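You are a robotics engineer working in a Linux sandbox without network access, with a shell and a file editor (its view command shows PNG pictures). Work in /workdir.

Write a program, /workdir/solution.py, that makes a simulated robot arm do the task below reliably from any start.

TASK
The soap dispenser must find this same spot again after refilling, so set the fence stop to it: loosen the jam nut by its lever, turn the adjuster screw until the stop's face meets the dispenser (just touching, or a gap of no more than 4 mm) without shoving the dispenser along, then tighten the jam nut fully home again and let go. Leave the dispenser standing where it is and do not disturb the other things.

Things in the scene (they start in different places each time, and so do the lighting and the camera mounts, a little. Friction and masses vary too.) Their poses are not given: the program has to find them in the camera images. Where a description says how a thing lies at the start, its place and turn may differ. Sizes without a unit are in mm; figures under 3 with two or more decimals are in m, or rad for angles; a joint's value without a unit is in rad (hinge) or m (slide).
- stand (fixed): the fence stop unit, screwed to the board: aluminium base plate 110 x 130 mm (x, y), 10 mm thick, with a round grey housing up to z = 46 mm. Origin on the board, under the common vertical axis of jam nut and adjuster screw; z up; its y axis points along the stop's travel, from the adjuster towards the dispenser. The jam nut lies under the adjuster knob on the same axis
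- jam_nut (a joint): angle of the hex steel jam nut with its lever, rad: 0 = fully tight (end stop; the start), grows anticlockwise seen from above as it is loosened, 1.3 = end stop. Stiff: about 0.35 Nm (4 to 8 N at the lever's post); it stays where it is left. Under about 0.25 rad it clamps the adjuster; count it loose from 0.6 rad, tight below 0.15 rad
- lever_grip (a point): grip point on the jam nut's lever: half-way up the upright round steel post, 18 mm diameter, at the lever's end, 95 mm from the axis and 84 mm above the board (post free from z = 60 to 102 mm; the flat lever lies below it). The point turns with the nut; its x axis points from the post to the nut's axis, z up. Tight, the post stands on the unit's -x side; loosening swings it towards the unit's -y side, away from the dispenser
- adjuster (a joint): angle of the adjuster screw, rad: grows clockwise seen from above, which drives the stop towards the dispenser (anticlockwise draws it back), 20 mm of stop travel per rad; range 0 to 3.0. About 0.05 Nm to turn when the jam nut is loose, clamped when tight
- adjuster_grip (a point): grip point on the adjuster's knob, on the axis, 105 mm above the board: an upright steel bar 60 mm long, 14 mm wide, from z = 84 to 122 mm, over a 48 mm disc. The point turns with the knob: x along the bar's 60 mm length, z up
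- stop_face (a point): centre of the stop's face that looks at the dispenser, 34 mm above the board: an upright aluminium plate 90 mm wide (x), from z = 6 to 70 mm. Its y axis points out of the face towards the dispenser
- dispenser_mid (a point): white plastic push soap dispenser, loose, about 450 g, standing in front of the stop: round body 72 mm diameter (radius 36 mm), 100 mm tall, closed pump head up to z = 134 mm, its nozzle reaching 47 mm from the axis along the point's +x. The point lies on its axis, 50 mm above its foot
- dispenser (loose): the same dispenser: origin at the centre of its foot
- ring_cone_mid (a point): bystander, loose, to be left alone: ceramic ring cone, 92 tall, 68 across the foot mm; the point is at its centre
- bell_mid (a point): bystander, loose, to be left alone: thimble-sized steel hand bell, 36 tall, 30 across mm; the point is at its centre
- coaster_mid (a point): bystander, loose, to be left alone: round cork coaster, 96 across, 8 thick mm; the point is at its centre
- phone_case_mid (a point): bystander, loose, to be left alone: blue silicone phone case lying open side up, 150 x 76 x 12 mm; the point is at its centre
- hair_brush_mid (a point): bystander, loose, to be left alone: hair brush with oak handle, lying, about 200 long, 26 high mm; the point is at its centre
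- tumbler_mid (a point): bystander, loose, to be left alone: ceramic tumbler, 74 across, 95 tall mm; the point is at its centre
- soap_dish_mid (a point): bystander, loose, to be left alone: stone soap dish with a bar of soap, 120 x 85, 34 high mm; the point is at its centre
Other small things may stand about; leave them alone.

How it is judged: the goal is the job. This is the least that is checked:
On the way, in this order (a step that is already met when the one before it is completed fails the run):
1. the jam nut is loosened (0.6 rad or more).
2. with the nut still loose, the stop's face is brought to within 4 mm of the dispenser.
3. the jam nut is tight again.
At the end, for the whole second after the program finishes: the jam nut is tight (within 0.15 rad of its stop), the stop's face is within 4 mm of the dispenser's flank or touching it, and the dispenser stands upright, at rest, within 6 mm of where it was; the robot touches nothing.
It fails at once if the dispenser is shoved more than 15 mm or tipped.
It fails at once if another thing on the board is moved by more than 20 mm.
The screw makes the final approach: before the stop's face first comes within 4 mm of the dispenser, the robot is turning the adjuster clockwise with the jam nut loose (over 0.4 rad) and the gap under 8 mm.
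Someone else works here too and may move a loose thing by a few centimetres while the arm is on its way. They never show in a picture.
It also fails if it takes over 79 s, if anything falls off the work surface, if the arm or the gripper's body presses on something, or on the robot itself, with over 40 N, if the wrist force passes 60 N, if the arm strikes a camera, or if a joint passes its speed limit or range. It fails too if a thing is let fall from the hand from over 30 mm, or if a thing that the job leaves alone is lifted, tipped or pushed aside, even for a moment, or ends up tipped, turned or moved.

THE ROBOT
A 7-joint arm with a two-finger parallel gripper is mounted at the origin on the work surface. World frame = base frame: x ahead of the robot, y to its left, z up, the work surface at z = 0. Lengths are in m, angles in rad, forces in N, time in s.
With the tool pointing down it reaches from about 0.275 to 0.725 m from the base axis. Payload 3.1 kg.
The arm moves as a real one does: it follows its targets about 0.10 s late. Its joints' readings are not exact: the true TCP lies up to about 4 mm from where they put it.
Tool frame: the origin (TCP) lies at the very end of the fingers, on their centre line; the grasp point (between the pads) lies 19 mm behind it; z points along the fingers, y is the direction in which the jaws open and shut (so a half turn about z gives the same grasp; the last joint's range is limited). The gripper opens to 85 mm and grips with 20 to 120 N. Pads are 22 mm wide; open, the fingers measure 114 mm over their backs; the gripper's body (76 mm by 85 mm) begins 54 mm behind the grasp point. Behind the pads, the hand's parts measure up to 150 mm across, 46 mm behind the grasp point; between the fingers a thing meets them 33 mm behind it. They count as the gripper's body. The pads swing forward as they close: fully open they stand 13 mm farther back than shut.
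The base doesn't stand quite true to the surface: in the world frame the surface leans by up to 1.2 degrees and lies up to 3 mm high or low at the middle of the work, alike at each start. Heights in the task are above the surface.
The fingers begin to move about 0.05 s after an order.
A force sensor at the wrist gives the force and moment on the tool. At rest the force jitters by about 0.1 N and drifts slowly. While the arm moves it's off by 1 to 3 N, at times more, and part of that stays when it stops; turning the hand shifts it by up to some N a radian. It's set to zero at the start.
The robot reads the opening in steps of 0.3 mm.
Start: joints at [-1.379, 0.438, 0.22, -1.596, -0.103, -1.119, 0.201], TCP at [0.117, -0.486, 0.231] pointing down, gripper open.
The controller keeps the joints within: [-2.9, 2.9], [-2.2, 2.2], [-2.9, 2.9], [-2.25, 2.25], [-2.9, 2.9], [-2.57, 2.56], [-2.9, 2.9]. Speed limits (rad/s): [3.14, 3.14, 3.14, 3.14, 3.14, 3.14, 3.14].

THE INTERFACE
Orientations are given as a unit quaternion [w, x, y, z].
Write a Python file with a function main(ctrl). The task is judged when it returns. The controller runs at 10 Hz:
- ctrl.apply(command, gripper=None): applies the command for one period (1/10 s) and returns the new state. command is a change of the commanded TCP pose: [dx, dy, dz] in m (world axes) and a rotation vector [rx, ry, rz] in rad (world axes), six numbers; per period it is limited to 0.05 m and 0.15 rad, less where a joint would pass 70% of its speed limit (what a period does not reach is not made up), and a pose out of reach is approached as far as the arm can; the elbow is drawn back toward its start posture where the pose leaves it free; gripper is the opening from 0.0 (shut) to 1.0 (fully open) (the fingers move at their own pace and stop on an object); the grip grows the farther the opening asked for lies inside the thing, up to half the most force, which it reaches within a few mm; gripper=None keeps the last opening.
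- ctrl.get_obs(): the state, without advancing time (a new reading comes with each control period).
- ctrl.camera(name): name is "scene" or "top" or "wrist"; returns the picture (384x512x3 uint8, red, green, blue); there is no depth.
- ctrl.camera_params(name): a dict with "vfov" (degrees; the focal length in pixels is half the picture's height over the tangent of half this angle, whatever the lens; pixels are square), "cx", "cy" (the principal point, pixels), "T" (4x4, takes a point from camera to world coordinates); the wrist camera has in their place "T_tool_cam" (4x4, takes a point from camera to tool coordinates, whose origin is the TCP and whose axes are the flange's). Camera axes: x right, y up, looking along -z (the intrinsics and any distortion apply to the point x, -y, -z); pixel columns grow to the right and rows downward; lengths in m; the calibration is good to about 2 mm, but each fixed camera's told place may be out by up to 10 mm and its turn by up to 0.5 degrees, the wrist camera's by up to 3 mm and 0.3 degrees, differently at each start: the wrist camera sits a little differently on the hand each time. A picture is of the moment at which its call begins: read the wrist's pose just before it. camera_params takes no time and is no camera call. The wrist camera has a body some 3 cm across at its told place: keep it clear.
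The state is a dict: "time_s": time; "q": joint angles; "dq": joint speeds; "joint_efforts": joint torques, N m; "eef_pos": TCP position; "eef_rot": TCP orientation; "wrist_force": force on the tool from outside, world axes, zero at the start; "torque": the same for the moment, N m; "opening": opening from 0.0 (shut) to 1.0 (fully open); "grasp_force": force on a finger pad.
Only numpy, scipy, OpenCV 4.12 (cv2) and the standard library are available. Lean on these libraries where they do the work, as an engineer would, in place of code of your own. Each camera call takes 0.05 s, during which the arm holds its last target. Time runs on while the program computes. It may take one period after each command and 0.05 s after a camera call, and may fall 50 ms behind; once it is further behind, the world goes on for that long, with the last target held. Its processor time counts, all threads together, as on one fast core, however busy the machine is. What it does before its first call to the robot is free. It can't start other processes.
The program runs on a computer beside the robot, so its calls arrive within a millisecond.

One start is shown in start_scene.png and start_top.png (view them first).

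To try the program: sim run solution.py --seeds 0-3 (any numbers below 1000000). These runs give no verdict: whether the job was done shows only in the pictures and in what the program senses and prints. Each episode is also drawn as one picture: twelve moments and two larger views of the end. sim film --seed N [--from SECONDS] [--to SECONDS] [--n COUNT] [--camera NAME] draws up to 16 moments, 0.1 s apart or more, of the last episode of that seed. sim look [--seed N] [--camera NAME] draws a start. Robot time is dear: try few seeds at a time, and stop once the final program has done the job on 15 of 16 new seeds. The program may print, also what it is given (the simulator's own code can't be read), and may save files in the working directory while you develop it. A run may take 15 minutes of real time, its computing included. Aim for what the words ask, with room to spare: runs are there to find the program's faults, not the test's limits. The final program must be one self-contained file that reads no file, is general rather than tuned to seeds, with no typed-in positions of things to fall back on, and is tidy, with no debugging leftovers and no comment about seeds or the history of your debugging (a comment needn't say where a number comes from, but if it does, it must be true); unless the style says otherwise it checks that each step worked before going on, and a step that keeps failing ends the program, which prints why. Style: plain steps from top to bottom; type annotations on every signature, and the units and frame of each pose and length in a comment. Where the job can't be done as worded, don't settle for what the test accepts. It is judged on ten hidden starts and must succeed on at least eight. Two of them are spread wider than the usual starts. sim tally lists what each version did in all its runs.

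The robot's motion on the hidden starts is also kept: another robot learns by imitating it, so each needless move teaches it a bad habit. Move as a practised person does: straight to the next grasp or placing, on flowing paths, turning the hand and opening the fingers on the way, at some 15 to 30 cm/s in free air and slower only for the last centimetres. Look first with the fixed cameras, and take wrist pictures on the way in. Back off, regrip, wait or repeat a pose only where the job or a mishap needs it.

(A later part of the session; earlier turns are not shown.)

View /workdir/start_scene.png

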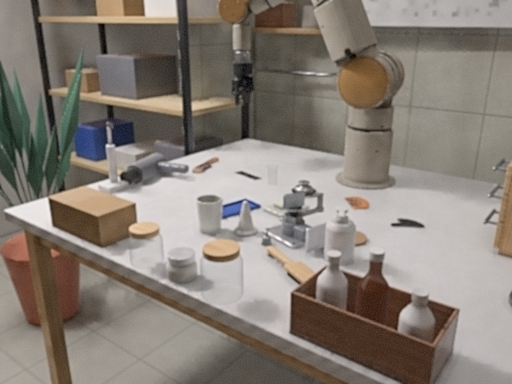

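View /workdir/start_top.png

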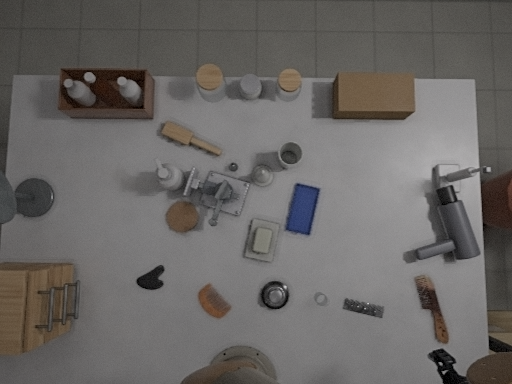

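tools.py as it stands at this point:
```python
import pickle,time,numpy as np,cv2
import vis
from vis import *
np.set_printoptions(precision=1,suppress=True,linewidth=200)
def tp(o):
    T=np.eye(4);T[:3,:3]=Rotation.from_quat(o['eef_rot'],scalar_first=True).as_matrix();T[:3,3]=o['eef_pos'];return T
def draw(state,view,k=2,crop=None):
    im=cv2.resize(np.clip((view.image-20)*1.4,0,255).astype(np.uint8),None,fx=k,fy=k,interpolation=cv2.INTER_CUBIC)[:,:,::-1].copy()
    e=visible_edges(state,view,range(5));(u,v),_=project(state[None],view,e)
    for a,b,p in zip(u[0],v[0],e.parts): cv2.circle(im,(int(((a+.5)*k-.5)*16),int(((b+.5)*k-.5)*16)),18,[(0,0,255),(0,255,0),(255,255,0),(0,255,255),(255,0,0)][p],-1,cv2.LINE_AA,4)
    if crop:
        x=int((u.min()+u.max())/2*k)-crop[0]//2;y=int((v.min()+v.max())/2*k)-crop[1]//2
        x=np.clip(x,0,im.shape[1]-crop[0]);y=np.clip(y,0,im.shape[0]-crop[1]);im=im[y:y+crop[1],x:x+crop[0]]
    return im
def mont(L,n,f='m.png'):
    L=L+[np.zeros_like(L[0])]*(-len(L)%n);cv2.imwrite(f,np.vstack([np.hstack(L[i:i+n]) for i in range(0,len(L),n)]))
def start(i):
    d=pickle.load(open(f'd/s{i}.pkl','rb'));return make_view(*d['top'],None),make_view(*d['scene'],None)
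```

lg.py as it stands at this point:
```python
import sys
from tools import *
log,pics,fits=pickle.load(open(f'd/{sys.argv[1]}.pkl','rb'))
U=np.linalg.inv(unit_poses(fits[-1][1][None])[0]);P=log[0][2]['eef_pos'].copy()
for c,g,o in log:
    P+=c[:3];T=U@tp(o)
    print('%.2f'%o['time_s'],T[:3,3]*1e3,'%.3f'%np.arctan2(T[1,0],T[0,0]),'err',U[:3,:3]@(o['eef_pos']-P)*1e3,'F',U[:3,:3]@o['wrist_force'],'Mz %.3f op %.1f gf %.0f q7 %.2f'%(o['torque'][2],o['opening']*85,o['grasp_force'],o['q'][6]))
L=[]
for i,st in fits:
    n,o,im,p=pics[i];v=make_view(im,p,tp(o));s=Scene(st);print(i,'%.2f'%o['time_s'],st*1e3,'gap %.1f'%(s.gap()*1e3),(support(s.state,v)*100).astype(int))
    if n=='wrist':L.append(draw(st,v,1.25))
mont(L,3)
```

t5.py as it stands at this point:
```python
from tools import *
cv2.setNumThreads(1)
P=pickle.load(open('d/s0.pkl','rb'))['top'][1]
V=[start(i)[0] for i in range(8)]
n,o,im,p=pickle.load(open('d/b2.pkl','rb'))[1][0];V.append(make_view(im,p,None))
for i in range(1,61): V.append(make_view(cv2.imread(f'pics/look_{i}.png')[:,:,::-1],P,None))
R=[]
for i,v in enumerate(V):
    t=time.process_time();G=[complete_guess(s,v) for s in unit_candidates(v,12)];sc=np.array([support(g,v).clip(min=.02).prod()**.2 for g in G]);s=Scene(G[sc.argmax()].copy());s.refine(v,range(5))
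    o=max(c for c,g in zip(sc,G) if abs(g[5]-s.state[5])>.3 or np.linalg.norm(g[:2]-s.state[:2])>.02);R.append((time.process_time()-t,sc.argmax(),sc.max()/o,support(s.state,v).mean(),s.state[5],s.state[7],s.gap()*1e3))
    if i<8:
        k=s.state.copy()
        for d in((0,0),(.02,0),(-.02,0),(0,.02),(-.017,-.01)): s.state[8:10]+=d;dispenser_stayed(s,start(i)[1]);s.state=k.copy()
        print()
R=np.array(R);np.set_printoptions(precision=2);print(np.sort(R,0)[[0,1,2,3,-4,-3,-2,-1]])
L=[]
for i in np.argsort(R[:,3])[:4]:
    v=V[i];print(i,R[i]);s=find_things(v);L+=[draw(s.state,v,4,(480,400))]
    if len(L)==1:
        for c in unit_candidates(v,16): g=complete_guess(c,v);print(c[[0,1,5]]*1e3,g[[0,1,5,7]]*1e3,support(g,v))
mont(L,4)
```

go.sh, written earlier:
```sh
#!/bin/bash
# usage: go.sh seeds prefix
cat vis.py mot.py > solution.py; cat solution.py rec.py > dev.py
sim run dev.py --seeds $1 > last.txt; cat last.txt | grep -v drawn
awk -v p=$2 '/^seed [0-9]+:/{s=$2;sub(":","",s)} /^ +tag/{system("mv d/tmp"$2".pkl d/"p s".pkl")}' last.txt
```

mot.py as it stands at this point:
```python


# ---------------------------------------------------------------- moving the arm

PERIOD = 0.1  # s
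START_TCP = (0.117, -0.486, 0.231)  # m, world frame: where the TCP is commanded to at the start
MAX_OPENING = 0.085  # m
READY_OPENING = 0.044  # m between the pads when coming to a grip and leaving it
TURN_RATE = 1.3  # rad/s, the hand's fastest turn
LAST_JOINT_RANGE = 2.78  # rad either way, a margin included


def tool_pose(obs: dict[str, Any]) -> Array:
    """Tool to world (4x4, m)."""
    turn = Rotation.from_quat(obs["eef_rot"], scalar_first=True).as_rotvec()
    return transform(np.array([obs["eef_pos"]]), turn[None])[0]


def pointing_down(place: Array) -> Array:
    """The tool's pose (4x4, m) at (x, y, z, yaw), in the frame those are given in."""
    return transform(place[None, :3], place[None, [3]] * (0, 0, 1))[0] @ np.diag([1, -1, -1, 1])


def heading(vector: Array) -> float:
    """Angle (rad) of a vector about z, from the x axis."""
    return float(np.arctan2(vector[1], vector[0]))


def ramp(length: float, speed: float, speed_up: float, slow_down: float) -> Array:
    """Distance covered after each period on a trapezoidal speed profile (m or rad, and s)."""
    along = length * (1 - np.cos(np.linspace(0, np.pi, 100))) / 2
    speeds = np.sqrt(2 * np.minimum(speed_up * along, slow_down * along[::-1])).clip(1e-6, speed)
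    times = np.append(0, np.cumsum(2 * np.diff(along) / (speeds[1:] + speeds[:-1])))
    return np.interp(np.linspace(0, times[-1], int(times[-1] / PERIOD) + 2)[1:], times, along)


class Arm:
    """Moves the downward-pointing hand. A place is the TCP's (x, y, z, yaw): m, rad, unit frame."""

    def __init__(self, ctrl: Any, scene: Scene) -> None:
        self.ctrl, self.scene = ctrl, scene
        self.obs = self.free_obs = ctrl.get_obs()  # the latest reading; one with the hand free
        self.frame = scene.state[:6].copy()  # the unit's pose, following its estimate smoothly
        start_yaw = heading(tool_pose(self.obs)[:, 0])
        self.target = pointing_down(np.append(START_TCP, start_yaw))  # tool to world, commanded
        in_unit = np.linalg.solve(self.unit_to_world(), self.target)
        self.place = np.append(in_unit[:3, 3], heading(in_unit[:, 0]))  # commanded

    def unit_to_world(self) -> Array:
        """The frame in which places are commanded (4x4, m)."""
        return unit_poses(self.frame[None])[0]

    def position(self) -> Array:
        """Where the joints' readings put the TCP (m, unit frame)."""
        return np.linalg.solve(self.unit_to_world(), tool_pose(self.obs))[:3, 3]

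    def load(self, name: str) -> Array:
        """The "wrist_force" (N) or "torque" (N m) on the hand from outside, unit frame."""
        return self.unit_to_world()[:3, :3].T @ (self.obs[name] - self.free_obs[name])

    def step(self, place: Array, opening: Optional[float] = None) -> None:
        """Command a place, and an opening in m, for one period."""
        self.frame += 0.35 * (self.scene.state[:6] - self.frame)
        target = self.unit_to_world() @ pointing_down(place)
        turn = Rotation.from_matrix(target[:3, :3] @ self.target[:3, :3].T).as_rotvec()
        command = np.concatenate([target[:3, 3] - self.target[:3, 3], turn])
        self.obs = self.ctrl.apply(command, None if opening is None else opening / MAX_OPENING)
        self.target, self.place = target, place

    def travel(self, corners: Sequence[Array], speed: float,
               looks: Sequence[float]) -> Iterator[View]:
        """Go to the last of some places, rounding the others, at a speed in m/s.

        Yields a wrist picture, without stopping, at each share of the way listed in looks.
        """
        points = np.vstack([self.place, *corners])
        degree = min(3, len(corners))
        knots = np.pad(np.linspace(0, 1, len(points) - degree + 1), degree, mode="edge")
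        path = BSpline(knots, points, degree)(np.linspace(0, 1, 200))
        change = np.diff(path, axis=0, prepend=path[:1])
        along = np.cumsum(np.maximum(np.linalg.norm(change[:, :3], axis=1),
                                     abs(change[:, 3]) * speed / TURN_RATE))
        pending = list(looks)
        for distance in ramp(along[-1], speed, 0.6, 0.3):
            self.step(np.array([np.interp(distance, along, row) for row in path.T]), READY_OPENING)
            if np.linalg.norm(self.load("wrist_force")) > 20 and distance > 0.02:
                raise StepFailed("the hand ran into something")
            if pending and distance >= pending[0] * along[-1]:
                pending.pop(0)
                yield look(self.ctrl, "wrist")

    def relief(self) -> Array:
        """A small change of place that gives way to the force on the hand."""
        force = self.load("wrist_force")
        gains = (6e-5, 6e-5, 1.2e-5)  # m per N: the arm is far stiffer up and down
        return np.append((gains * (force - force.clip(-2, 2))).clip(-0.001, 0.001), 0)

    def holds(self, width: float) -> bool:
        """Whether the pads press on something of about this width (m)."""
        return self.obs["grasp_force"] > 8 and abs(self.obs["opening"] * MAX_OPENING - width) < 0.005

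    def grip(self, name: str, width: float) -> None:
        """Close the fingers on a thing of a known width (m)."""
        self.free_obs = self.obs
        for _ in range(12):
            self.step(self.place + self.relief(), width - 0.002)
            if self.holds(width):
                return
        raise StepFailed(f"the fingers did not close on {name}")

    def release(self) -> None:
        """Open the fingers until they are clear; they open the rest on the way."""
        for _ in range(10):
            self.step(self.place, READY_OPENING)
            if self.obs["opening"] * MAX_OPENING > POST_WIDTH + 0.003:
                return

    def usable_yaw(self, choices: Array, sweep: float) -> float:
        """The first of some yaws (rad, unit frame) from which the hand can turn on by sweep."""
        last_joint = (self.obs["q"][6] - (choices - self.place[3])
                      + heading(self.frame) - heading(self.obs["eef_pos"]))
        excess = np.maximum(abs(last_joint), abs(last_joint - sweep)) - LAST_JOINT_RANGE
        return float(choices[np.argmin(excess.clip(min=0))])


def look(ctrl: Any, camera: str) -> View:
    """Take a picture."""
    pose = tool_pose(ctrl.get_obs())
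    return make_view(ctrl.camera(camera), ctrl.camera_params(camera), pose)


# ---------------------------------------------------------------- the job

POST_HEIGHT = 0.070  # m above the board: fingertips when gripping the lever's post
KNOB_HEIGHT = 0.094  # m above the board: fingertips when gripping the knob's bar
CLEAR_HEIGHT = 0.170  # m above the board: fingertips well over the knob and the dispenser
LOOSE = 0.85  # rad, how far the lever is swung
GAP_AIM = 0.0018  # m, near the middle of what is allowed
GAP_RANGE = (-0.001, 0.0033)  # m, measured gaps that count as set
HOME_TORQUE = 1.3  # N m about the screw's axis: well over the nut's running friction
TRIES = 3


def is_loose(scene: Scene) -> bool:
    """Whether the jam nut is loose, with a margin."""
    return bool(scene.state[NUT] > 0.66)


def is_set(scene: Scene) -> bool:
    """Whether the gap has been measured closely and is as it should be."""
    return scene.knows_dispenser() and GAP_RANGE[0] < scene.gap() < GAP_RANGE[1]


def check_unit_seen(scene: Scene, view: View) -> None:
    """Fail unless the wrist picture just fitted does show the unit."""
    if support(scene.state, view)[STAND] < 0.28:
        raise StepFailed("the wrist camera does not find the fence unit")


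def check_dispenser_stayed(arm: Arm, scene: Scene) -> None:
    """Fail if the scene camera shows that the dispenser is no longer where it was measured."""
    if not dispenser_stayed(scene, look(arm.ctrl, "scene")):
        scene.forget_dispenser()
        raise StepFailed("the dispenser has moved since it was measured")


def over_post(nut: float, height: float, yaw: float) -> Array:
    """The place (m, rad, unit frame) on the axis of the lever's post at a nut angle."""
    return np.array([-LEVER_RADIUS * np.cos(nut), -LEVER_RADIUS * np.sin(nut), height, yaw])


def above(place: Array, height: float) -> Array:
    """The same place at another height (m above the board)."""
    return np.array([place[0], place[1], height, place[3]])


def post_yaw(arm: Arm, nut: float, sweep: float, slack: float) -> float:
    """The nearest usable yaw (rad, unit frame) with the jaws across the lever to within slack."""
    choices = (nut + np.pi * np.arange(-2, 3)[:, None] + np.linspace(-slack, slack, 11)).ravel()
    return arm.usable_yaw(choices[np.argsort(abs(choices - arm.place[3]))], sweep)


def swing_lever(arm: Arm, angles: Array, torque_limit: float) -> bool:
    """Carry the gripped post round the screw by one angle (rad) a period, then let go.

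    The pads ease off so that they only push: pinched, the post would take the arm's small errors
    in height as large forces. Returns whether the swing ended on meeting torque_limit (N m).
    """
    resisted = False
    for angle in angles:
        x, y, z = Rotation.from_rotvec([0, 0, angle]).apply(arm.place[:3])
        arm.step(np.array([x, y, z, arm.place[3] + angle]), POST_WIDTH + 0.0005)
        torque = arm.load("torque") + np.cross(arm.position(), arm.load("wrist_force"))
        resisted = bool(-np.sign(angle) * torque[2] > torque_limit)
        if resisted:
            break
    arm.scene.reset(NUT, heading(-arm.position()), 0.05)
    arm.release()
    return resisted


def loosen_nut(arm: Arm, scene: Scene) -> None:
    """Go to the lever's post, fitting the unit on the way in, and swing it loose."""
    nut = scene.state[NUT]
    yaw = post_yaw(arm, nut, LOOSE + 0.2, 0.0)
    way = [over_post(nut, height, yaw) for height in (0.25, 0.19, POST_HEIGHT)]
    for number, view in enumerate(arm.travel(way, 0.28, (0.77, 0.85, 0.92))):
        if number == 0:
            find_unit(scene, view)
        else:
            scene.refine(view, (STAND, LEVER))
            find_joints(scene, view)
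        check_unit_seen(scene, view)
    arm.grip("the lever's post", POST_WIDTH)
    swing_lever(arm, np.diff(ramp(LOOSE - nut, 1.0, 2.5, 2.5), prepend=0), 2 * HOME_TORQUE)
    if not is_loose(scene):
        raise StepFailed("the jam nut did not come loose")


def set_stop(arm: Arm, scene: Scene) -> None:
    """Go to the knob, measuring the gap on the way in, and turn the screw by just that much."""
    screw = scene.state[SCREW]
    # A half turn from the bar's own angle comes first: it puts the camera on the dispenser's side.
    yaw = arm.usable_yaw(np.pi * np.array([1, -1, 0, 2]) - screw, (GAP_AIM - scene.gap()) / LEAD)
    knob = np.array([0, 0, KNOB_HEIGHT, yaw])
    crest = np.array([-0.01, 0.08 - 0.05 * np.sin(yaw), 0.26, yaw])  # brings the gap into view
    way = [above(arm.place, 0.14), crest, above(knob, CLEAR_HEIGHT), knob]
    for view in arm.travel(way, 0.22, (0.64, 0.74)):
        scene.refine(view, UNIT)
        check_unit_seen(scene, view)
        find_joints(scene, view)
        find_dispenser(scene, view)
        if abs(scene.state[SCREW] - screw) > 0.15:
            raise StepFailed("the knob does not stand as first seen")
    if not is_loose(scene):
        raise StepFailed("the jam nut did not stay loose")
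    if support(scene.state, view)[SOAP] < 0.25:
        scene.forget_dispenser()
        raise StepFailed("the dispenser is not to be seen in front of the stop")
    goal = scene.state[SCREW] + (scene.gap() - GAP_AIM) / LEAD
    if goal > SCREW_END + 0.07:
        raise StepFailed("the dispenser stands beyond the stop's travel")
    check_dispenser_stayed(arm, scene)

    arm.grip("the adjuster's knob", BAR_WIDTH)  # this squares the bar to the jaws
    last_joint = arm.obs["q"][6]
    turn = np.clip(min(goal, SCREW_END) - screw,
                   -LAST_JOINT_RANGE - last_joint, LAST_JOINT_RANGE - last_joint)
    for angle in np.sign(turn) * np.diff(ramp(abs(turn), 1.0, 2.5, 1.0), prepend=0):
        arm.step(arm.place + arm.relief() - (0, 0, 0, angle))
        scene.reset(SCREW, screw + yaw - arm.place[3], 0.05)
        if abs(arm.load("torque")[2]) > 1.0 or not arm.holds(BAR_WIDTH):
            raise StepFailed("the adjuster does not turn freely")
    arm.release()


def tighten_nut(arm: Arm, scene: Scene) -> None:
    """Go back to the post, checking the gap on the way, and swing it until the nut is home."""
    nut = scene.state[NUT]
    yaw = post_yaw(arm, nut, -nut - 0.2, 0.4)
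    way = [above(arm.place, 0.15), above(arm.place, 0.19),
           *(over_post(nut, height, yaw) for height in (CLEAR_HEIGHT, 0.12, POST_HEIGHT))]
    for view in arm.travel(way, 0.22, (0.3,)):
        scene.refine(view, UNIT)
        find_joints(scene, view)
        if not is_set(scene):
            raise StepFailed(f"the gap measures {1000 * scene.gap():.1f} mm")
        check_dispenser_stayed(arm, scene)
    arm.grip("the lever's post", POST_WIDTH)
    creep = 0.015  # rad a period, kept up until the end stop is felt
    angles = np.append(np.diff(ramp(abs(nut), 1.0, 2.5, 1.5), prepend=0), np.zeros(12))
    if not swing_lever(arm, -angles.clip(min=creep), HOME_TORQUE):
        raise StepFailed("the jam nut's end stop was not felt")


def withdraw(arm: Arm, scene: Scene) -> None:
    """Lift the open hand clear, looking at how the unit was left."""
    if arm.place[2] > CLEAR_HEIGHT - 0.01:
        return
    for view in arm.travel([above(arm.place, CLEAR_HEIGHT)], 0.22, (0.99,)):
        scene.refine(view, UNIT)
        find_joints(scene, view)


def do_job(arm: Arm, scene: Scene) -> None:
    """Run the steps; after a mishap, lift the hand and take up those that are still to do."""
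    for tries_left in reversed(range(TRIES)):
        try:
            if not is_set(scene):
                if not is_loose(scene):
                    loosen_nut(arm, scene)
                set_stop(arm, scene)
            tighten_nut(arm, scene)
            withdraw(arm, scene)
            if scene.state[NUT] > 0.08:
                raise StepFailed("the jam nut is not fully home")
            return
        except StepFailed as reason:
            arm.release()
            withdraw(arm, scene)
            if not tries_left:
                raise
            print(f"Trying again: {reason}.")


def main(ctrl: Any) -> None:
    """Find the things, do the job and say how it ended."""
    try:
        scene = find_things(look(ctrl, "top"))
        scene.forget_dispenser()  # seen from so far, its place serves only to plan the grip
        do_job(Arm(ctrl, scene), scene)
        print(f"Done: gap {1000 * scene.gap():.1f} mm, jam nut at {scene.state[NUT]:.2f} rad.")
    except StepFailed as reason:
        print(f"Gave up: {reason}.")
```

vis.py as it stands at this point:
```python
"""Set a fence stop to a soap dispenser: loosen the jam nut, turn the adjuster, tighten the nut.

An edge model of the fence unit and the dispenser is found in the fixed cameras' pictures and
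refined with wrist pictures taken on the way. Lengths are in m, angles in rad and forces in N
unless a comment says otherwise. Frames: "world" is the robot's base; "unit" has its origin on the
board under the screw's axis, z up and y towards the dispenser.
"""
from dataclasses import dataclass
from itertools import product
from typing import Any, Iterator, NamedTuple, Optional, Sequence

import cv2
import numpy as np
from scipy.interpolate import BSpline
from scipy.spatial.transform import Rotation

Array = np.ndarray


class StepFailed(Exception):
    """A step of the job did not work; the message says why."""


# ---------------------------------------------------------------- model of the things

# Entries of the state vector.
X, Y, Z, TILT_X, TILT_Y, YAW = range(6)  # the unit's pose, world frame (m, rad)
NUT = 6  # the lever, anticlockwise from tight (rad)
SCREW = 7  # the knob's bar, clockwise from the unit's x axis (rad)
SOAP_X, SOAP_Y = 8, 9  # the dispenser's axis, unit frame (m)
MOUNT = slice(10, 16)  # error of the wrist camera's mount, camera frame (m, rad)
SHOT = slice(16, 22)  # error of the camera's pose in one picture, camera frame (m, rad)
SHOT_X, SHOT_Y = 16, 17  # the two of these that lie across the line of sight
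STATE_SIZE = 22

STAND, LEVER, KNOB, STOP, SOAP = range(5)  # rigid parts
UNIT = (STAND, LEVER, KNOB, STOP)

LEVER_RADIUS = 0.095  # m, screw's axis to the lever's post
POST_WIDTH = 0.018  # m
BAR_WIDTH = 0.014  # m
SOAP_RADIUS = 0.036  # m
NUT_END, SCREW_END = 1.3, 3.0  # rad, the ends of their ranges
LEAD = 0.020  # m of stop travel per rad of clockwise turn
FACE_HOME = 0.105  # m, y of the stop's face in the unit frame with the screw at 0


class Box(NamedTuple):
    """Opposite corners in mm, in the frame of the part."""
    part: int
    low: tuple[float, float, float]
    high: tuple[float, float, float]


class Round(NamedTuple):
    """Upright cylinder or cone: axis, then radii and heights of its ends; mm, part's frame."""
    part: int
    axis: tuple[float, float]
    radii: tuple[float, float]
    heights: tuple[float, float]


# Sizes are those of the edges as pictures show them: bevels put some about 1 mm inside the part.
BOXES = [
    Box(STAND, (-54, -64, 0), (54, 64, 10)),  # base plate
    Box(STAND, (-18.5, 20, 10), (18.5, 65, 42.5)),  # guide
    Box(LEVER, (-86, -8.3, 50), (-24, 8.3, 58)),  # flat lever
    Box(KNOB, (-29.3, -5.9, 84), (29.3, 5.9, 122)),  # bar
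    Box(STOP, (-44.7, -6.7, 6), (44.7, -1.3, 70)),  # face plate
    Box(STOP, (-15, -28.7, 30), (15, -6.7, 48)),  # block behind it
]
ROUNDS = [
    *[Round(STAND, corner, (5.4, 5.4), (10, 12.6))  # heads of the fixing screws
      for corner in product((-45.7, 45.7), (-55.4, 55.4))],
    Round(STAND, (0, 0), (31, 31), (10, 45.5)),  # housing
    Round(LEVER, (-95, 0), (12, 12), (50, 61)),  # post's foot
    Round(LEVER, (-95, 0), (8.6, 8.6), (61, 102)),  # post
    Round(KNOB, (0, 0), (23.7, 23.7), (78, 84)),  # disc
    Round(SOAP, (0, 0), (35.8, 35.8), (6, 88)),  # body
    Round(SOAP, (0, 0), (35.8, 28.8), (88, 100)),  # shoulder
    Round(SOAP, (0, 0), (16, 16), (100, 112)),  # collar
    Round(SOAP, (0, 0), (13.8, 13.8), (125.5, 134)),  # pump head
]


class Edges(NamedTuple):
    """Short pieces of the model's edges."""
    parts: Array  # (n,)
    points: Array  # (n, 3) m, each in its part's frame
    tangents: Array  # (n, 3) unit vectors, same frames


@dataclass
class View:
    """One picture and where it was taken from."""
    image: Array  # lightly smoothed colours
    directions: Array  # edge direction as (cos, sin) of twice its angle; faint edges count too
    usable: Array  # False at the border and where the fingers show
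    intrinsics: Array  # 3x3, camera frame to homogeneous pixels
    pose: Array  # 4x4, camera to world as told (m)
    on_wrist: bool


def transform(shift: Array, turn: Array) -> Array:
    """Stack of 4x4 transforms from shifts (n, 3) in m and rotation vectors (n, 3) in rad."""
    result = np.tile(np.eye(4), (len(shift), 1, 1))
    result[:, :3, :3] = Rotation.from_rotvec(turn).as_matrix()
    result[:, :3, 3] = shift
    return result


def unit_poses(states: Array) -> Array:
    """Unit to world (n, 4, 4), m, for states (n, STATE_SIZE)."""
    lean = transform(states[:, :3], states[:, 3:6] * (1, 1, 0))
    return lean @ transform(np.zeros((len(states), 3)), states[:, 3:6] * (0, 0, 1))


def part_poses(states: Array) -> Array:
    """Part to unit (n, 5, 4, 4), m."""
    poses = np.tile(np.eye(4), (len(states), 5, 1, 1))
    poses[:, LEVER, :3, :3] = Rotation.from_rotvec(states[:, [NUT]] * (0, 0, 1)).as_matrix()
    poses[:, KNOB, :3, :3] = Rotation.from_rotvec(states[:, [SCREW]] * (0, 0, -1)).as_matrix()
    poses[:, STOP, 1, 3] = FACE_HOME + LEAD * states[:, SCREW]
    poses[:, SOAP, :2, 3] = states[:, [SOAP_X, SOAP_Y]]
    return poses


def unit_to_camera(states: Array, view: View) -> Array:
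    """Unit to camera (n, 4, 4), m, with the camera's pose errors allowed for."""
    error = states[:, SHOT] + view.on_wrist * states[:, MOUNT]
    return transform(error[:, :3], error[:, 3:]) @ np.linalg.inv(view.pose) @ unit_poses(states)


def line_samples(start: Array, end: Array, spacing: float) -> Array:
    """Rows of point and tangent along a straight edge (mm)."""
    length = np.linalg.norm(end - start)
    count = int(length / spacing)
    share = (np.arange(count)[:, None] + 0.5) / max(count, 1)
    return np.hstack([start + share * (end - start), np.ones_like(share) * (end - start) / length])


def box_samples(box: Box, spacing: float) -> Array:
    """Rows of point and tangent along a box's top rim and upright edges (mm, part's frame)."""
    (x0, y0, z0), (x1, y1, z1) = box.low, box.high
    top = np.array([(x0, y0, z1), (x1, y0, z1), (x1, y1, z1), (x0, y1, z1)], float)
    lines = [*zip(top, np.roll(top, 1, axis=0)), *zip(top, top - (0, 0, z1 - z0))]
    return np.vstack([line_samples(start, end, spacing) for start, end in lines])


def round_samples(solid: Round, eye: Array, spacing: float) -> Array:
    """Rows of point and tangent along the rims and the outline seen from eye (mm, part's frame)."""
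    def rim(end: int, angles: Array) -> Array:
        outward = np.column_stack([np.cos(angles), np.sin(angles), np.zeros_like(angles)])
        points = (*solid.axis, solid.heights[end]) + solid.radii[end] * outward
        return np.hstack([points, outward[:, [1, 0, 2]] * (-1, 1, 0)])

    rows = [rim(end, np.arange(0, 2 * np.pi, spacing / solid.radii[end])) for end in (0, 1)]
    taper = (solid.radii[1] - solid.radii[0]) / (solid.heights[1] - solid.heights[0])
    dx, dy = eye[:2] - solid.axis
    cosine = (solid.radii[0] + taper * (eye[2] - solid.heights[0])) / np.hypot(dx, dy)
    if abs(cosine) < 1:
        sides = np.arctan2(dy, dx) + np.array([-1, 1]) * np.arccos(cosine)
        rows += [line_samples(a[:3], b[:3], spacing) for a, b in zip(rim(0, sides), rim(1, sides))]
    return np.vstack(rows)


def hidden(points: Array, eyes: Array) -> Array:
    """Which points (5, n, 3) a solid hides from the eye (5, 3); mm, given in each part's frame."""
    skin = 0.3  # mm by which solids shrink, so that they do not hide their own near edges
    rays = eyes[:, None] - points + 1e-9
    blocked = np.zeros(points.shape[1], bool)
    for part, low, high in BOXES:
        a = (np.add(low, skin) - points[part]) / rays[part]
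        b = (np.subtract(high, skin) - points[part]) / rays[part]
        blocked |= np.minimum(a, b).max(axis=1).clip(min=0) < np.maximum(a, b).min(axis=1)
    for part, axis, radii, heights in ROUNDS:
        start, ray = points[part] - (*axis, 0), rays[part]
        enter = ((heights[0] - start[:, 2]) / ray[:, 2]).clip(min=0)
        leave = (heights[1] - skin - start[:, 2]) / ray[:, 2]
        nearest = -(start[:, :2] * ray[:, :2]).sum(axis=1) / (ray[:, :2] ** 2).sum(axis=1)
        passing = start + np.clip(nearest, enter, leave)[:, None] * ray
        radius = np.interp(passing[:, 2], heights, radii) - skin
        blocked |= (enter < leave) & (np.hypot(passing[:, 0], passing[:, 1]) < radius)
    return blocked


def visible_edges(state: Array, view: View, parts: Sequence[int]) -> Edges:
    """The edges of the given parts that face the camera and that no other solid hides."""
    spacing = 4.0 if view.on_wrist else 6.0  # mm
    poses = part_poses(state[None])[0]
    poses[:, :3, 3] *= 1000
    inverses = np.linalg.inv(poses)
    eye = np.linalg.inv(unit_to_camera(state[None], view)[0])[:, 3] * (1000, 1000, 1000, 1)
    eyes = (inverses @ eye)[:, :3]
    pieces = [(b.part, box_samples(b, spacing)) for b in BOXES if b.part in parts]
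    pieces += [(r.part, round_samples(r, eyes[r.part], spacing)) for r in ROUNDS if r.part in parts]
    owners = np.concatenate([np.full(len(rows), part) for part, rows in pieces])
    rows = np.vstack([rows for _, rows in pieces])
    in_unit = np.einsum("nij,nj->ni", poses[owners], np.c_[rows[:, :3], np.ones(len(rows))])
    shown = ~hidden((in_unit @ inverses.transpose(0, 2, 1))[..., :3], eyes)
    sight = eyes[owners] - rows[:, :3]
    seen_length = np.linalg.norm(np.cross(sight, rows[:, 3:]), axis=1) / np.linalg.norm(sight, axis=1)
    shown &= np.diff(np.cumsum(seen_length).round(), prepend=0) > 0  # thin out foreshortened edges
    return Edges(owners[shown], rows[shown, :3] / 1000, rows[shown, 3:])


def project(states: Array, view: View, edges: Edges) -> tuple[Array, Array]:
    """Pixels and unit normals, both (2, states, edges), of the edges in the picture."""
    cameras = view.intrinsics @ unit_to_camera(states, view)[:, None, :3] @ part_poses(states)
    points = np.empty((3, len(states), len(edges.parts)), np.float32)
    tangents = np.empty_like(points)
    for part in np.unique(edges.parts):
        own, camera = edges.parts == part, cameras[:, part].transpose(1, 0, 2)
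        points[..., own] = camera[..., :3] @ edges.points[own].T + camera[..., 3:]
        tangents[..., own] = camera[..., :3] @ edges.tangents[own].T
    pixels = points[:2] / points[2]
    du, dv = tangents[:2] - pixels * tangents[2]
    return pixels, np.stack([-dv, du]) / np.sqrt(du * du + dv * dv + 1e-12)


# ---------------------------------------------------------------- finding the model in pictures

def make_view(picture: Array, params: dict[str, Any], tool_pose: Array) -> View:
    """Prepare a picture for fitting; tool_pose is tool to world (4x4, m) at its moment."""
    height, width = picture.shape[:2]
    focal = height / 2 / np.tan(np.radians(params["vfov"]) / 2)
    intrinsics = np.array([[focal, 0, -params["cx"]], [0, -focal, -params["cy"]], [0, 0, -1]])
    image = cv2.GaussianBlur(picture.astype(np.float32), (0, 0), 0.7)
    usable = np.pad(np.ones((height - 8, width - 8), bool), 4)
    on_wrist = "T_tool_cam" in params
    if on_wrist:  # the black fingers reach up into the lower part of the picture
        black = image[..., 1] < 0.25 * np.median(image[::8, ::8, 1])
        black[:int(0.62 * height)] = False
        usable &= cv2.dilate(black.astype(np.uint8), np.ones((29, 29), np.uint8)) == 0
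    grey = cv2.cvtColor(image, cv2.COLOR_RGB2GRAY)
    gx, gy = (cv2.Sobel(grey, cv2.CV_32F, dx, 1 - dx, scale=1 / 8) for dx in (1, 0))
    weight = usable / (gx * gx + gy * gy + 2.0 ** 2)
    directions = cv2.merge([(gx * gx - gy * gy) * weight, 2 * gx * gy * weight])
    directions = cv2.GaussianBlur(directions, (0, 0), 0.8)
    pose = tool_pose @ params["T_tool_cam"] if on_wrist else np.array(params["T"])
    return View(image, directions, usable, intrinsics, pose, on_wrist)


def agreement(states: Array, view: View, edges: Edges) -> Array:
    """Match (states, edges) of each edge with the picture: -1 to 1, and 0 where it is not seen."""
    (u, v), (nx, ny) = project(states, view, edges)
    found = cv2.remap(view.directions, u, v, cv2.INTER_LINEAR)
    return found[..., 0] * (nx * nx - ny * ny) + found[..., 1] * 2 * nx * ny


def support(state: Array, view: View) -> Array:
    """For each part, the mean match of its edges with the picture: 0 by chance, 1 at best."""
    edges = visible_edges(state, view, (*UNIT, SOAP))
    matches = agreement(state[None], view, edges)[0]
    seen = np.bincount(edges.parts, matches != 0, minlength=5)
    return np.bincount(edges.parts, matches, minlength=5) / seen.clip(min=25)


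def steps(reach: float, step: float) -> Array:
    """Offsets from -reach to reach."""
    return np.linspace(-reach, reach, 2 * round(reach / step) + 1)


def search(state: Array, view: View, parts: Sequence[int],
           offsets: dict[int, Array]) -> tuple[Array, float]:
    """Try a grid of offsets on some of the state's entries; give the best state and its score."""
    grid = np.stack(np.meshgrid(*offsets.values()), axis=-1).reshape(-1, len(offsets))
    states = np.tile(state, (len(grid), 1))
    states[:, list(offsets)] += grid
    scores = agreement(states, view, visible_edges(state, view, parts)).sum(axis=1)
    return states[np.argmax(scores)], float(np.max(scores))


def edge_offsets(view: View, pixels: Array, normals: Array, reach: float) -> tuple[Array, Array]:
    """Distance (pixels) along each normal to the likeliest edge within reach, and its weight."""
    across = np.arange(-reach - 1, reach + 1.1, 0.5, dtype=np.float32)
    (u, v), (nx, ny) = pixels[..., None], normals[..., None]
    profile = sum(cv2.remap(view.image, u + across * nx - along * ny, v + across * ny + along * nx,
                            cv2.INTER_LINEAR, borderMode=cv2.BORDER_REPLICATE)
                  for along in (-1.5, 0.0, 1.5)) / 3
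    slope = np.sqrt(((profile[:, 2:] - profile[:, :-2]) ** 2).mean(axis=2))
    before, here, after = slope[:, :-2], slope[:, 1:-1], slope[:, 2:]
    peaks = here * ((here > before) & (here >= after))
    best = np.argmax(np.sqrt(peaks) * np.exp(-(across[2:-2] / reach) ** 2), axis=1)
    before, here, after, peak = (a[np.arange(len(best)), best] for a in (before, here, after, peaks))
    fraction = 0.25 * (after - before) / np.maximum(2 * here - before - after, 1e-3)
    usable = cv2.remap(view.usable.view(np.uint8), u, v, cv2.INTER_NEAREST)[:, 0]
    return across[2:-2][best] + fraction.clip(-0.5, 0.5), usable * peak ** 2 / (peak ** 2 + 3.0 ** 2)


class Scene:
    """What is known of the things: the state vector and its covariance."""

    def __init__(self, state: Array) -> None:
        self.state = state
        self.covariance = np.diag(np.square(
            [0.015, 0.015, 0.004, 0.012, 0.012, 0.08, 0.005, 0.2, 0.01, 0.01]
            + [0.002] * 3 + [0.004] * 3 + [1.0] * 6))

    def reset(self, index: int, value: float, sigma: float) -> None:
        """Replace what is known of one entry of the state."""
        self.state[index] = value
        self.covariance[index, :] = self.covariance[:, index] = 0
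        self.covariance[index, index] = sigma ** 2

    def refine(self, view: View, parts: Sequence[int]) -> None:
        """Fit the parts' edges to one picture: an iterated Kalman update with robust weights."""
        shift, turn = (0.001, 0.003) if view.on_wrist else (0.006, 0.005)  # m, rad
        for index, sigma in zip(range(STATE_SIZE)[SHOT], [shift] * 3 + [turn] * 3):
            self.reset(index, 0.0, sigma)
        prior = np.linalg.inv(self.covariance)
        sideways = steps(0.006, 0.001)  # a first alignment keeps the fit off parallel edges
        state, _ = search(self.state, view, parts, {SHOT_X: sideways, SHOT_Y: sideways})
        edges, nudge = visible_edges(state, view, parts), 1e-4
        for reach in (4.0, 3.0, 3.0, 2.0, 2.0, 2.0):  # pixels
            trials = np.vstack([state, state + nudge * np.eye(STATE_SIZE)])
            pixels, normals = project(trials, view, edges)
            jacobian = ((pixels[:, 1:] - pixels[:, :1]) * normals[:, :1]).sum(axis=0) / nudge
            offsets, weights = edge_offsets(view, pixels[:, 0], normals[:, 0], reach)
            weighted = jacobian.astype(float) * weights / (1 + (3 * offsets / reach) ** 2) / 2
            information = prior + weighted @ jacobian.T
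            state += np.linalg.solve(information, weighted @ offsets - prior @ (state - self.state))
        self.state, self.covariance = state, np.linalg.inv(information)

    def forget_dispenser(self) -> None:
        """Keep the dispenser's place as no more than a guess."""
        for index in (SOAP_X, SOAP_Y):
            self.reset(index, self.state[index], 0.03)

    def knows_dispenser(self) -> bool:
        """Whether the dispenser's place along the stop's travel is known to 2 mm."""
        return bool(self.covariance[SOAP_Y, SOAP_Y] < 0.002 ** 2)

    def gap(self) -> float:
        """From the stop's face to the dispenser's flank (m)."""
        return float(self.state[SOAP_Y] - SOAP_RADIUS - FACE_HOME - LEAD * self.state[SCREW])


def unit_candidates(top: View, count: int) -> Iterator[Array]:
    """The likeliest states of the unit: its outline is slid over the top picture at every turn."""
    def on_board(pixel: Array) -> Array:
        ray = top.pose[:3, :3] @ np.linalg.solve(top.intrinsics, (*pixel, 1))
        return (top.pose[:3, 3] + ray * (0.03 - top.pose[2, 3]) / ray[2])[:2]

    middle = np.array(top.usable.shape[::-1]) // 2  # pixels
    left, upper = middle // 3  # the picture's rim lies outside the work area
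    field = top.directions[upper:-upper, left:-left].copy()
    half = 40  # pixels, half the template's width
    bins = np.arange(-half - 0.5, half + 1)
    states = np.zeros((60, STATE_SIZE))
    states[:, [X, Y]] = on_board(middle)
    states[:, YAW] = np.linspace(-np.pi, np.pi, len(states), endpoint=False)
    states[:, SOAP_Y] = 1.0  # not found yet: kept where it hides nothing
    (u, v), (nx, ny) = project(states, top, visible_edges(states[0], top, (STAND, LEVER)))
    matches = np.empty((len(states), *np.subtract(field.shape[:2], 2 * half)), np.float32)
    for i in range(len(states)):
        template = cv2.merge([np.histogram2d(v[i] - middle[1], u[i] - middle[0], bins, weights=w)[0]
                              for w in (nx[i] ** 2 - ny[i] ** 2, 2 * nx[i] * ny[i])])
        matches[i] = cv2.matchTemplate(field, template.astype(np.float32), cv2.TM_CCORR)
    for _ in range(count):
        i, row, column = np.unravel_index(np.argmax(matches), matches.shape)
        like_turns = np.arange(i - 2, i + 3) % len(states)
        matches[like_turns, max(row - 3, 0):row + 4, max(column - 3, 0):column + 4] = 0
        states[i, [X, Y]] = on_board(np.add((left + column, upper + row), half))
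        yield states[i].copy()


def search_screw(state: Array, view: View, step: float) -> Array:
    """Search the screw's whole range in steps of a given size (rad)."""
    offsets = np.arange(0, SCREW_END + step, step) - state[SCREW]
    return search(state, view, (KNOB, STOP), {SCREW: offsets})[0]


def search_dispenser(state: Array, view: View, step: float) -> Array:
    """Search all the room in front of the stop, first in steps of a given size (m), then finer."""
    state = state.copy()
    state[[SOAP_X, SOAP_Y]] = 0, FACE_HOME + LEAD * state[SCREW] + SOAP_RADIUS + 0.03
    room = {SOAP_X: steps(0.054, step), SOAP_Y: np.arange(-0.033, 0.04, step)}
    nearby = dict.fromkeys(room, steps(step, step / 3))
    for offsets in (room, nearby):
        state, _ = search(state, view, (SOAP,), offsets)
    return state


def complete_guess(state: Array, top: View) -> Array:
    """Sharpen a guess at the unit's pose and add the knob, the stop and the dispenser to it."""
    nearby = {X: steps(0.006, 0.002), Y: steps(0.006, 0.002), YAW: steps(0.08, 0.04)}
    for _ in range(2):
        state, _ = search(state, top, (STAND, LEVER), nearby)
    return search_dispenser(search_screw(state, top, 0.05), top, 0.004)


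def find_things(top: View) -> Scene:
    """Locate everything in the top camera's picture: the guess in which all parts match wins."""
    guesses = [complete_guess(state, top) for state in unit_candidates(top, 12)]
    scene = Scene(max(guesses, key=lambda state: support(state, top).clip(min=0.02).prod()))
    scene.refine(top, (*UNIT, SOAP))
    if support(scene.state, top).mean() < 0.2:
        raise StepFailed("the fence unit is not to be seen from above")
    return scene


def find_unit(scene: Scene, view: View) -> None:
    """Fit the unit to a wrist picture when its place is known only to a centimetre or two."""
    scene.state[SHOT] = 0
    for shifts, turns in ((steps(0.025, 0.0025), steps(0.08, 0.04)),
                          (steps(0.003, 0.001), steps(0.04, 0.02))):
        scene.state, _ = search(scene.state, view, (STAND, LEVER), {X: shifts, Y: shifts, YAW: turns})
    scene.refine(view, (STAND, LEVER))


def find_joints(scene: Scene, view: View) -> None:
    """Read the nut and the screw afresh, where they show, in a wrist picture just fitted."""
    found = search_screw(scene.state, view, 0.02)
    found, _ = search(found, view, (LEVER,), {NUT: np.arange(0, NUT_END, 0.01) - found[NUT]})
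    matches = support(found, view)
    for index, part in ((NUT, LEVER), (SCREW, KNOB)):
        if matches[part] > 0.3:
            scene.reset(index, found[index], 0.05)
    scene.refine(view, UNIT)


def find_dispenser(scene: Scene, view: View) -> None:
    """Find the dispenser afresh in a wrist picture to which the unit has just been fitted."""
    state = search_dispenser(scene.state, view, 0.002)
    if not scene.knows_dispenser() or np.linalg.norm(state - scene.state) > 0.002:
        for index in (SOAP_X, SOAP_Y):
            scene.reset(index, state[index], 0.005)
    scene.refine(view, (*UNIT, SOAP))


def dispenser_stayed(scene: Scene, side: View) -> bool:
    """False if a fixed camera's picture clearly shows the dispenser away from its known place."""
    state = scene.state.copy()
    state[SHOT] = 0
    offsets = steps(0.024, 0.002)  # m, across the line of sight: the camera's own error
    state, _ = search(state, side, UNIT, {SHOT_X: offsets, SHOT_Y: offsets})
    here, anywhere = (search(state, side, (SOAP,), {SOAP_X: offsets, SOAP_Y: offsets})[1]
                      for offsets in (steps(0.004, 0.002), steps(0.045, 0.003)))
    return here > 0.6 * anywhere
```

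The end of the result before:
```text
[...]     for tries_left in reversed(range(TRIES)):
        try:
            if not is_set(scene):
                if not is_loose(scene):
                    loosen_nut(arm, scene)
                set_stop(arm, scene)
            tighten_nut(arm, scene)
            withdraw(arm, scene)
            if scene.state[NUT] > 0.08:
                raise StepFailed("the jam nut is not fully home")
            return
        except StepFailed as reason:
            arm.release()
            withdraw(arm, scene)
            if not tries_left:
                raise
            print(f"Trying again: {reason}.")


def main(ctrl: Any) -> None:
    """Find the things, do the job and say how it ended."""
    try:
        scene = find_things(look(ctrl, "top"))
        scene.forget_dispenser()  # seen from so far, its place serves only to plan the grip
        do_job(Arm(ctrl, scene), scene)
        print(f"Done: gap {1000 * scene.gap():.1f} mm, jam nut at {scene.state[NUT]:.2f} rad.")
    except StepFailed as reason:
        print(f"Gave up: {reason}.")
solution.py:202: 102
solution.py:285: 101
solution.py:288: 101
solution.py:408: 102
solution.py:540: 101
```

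```bash
cd /workdir; cat > t7.py <<'E'
import sys
from tools import *
L=[]
for run in sys.argv[1:]:
    log,pics,fits=pickle.load(open(f'd/{run}.pkl','rb'));F=dict(fits)
    for i,(n,o,im,p) in enumerate(pics):
        if n!='scene': continue
        v=make_view(im,p,None);st=F[max(k for k in F if k<i)].copy();st[SHOT]=0;of=steps(.024,.002)
        st,u=search(st,v,UNIT,{SHOT_X:of,SHOT_Y:of});(a,h),(b,w)=[search(st,v,(SOAP,),{SOAP_X:f,SOAP_Y:f}) for f in (steps(.004,.002),steps(.045,.003))]
        print(run,i,'%.1f'%o['time_s'],st[[8,9,16,17]]*1e3,'unit %.0f here %.0f any %.0f'%(u,h,w),(b-st)[8:10]*1e3)
        if run==sys.argv[1]:L.append(draw(st,v,5,(640,480)))
mont(L,3)
E
python3 t7.py f7 c2 c3 c4 c5 e147 d4
```

View /workdir/m.png

```text
f7 10 13.0 [ -5.2 176.9   6.    6. ] unit 76 here 58 any 59 [6. 3.]
f7 14 17.5 [ -7.8 164.6   8.    6. ] unit 73 here 31 any 57 [ 9. 12.]
f7 18 20.3 [ -8.6 162.8   8.    6. ] unit 73 here 25 any 58 [ 9. 15.]
f7 20 21.4 [ -8.6 162.8   8.    6. ] unit 84 here 24 any 59 [ 9. 15.]
c2 7 12.1 [  1.9 174.9   4.   -8. ] unit 83 here 53 any 53 [-3. -3.]
c2 11 20.3 [  2.1 175.    4.   -8. ] unit 104 here 52 any 52 [-3. -3.]
c3 7 11.2 [-10.3 171.3  -4.   -2. ] unit 95 here 48 any 49 [6. 3.]
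c3 11 19.6 [-10.1 171.3  -2.   -2. ] unit 85 here 48 any 50 [6. 0.]
c4 7 11.2 [ -0.9 171.2   0.   10. ] unit 75 here 44 any 44 [ 3. -3.]
c4 11 19.5 [ -0.8 171.1   0.    8. ] unit 95 here 45 any 46 [-3. -6.]
c5 7 12.1 [-10.8 171.1  -8.    8. ] unit 90 here 42 any 42 [3. 3.]
c5 11 20.3 [-10.5 171.   -8.    8. ] unit 105 here 44 any 43 [3. 3.]
e147 7 11.1 [ 12.5 171.6 -10.    6. ] unit 96 here 56 any 56 [ 3. -3.]
e147 11 21.5 [ 12.3 171.7 -10.    6. ] unit 89 here 56 any 56 [-3. -3.]
d4 7 11.3 [ -1. 171.   0.  10.] unit 76 here 44 any 43 [ 3. -3.]
d4 9 16.0 [ -1. 171.   0.   8.] unit 90 here 46 any 45 [-3. -6.]
```

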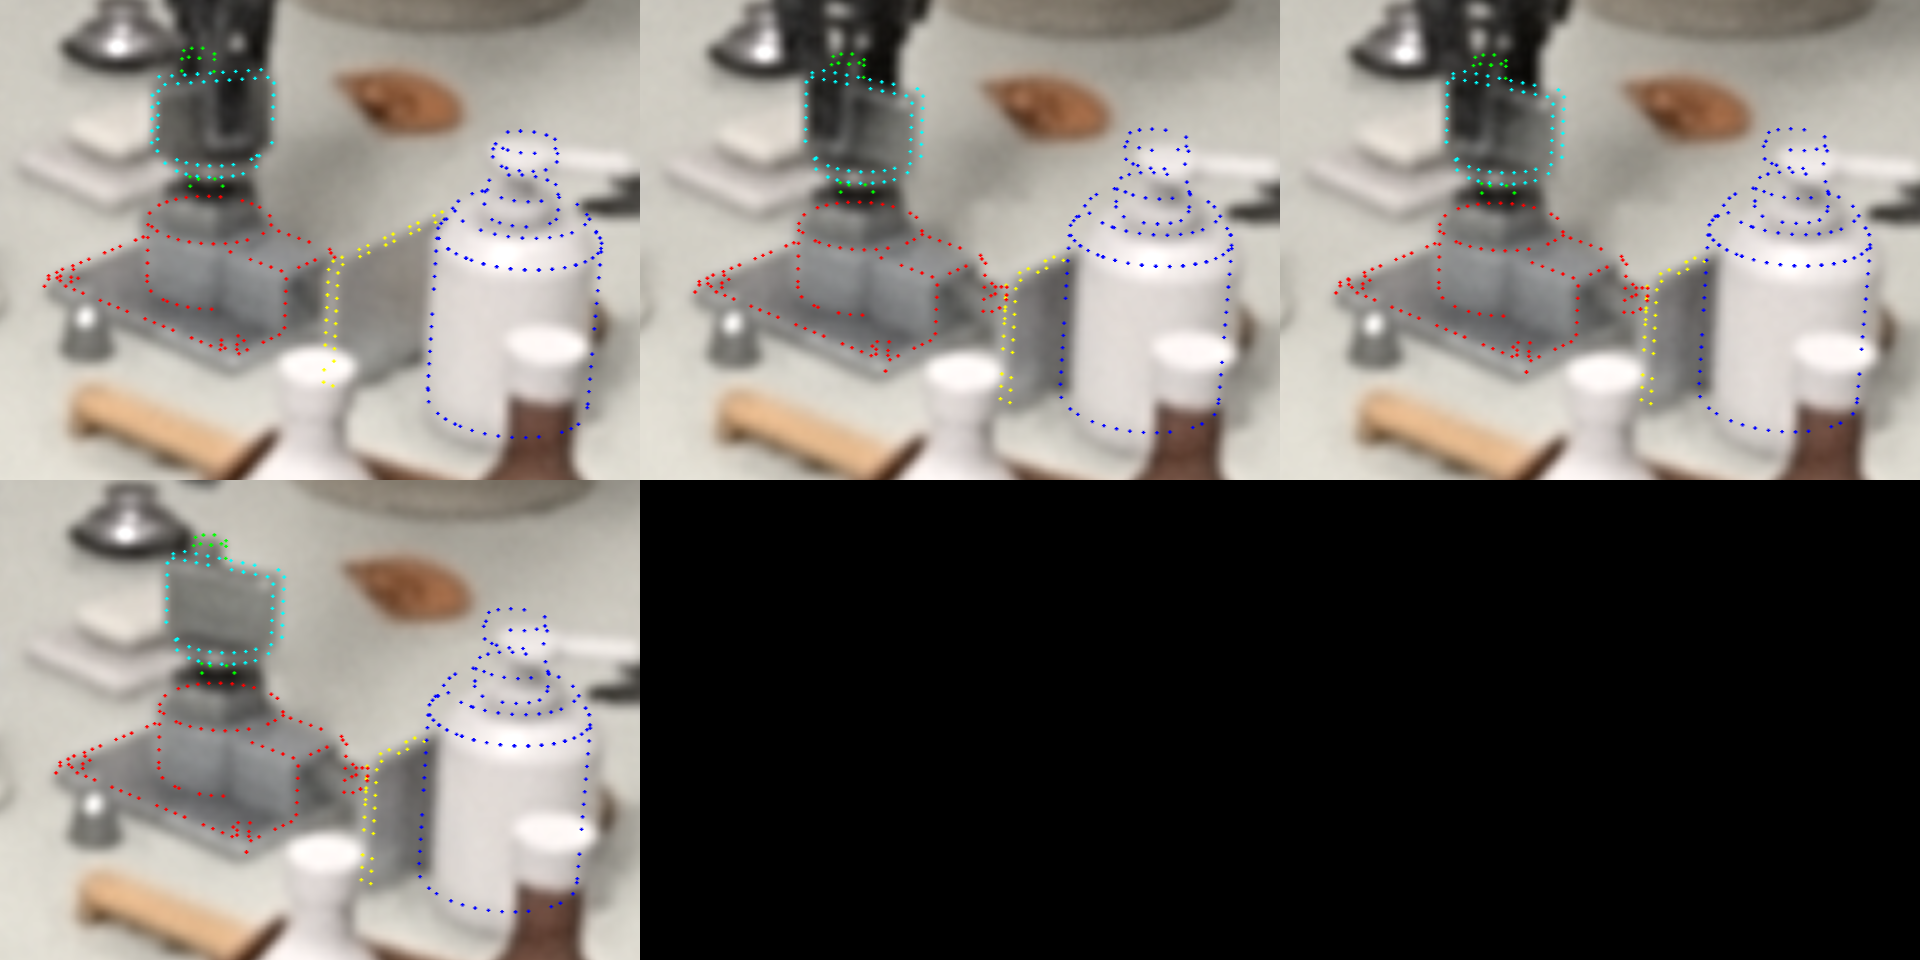

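```bash
cd /workdir; python3 - <<'E'
import numpy as np
from scipy.interpolate import BSpline
def conv(P,speed,sh):
    P=np.array(P,float);k=np.pad(np.linspace(0,1,len(P)-2),3,mode='edge');u=np.linspace(0,1,200);p=BSpline(k,P,3)(u);c=np.diff(p,axis=0,prepend=p[:1]);a=np.cumsum(np.maximum(np.linalg.norm(c[:,:3],axis=1),abs(c[:,3])*speed/1.3));print(np.interp(np.array(sh)*a[-1],a,u).round(2))
conv([(-.47,-.48,.22,-1.4),(-.095,0,.25,0),(-.095,0,.19,0),(-.095,0,.07,0)],.28,(.77,.85,.92))
for y in (2.45,2.9,-.25): conv([(-.063,-.071,.07,.85),(-.063,-.071,.14,.85),(-.01,.08,.26,y),(0,0,.17,y),(0,0,.094,y)],.22,(.64,.74))
conv([(0,0,.094,1.6),(0,0,.15,1.6),(0,0,.19,1.6),(-.065,-.07,.17,1.2),(-.065,-.07,.12,1.2),(-.065,-.07,.07,1.2)],.22,(.3,))
E
```

```text
[0.51 0.66 0.83]
[0.54 0.7 ]
[0.51 0.63]
[0.59 0.76]
[0.25]
```

```bash
cd /workdir; python3 - <<'E'
s=open('mot.py').read()
def rep(a,b):
    global s
    assert a in s,a
    s=s.replace(a,b)
rep("at each share of the way listed in looks.","at each value in looks of the curve's parameter,\n        which runs from 0 to 1 evenly over the places.")
rep("        path = BSpline(knots, points, degree)(np.linspace(0, 1, 200))","        parameter = np.linspace(0, 1, 200)\n        path = BSpline(knots, points, degree)(parameter)")
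rep("pending = list(looks)","pending = list(np.interp(looks, parameter, along))")
rep("pending[0] * along[-1]","pending[0]")
rep("(0.77, 0.85, 0.92)","(0.53, 0.67, 0.83)");rep("(0.64, 0.74)","(0.52, 0.65)");rep("(0.3,)","(0.25,)")
rep("    crest = np.array([-0.01, 0.08 - 0.05 * np.sin(yaw), 0.26, yaw])  # brings the gap into view","    # The way bows towards the dispenser as far as the camera needs to see it from this yaw.\n    crest = np.array([-0.01, 0.07 + 0.15 * np.sin(yaw) ** 4, 0.26, yaw])")
rep('''        return self.obs["grasp_force"] > 8 and abs(self.obs["opening"] * MAX_OPENING - width) < 0.005''','''        opening = self.obs["opening"] * MAX_OPENING
        return self.obs["grasp_force"] > 8 and abs(opening - width) < 0.005''')
open('mot.py','w').write(s)
s=open('vis.py').read()
rep('''    return np.bincount(edges.parts, matches, minlength=5) / seen.clip(min=25)''','''    least = (25, 25, 25, 25, 120)  # edge pieces: a mere sliver of a part must not score well
    return np.bincount(edges.parts, matches, minlength=5) / np.maximum(seen, least)''')
rep('''    seen_length = np.linalg.norm(np.cross(sight, rows[:, 3:]), axis=1) / np.linalg.norm(sight, axis=1)''','''    sight /= np.linalg.norm(sight, axis=1, keepdims=True)
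    seen_length = np.linalg.norm(np.cross(sight, rows[:, 3:]), axis=1)''')
rep('''    before, here, after, peak = (a[np.arange(len(best)), best] for a in (before, here, after, peaks))''','''    chosen = np.arange(len(best)), best
    before, here, after, peak = before[chosen], here[chosen], after[chosen], peaks[chosen]''')
rep('''    return across[2:-2][best] + fraction.clip(-0.5, 0.5), usable * peak ** 2 / (peak ** 2 + 3.0 ** 2)''','''    weight = usable * peak ** 2 / (peak ** 2 + 3.0 ** 2)
    return across[2:-2][best] + fraction.clip(-0.5, 0.5), weight''')
rep('''        scene.state, _ = search(scene.state, view, (STAND, LEVER), {X: shifts, Y: shifts, YAW: turns})''','''        offsets = {X: shifts, Y: shifts, YAW: turns}  # m, rad, world frame
        scene.state, _ = search(scene.state, view, (STAND, LEVER), offsets)''')
rep('''        self.covariance = np.diag(np.square(
            [0.015, 0.015, 0.004, 0.012, 0.012, 0.08, 0.005, 0.2, 0.01, 0.01]
            + [0.002] * 3 + [0.004] * 3 + [1.0] * 6))''','''        self.covariance = np.diag(np.square([
            0.015, 0.015, 0.004, 0.012, 0.012, 0.08,  # the unit's pose (m, rad)
            0.005, 0.2,  # the nut, which starts tight, and the screw (rad)
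            0.01, 0.01,  # the dispenser (m)
            0.002, 0.002, 0.002, 0.004, 0.004, 0.004,  # the wrist camera's mount (m, rad)
            *np.ones(6)]))  # one picture's error: set anew for each''')
rep("SOAP_Y: np.arange(-0.033, 0.04, step)}","SOAP_Y: np.arange(-0.033, 0.04, step)}  # m, unit frame")
rep("    nearby = {X: steps(0.006, 0.002), Y: steps(0.006, 0.002), YAW: steps(0.08, 0.04)}","    shifts = steps(0.006, 0.002)\n    nearby = {X: shifts, Y: shifts, YAW: steps(0.08, 0.04)}  # m, rad, world frame")
rep("# a first alignment keeps","# m: a first alignment keeps")
rep("    def on_board(pixel: Array) -> Array:\n",'    def on_board(pixel: Array) -> Array:\n        """World x, y (m) of what a pixel shows at the height of the housing\'s middle."""\n')
open('vis.py','w').write(s)
E
sed -i 's/in(1,3)/in(2,)/' fault.py; cat audit.py >/dev/null; ./go.sh 7 f fault.py; python3 lg.py f7 | grep -v err | sed 's/\] gap/\n/' | awk 'NR%2{a=$1" "$2;next}{print a,$0}' | uniq -w2 | head -30; OPENBLAS_NUM_THREADS=1 python3 t5.py | grep . | head -8
```

```text
seed 7: ran (26.92 s, 1.02 s of it while the program computed)
  peaks (forces smoothed over 0.04 s; joint_speed as a share of its limit): {'wrist_N': 19.71, 'joint_speed': 0.38}
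  printed:
    Trying again: the gap measures 8.6 mm.
    Trying again: the jam nut's end stop was not felt.
    Done: gap 1.8 mm, jam nut at 0.00 rad.
    tag 97417 t 25.575
1 run
0 0.00  23.9 [33 25 38 47 32]
1 3.21  23.8 [53 52 56 34  0]
2 3.54  23.8 [63 60 57 62  3]
3 3.79  23.2 [57 66 61 65  6]
4 7.54  23.0 [63 52 52 76 40]
5 7.90  24.1 [62 58 53 76 49]
7 11.49  8.6 [57 49 56 79  6]
8 12.44  8.6 [43 33 57 73 51]
9 12.69  8.6 [43 14 60 70 51]
11 15.97  1.5 [57 58 47 75  1]
13 21.38  1.6 [59 44 60 17  0]
14 21.73  1.9 [60 47 67 26  0]
16 25.52  1.9 [64 54 63 64 27]
[[ 0.44  0.    1.33  0.31 -0.42  0.09  2.63]
 [ 0.44  0.    1.35  0.31 -0.41  0.1   8.97]
 [ 0.45  0.    1.41  0.32 -0.39  0.1  12.42]
 [ 0.45  0.    1.45  0.32 -0.34  0.11 14.47]
 [ 0.49  8.    2.91  0.43  0.37  0.69 31.21]
 [ 0.49  8.    3.39  0.44  0.38  0.7  32.28]
 [ 0.49  9.    3.51  0.44  0.39  0.75 32.44]
 [ 0.5  10.    3.73  0.44  0.4   0.8  33.17]]
```

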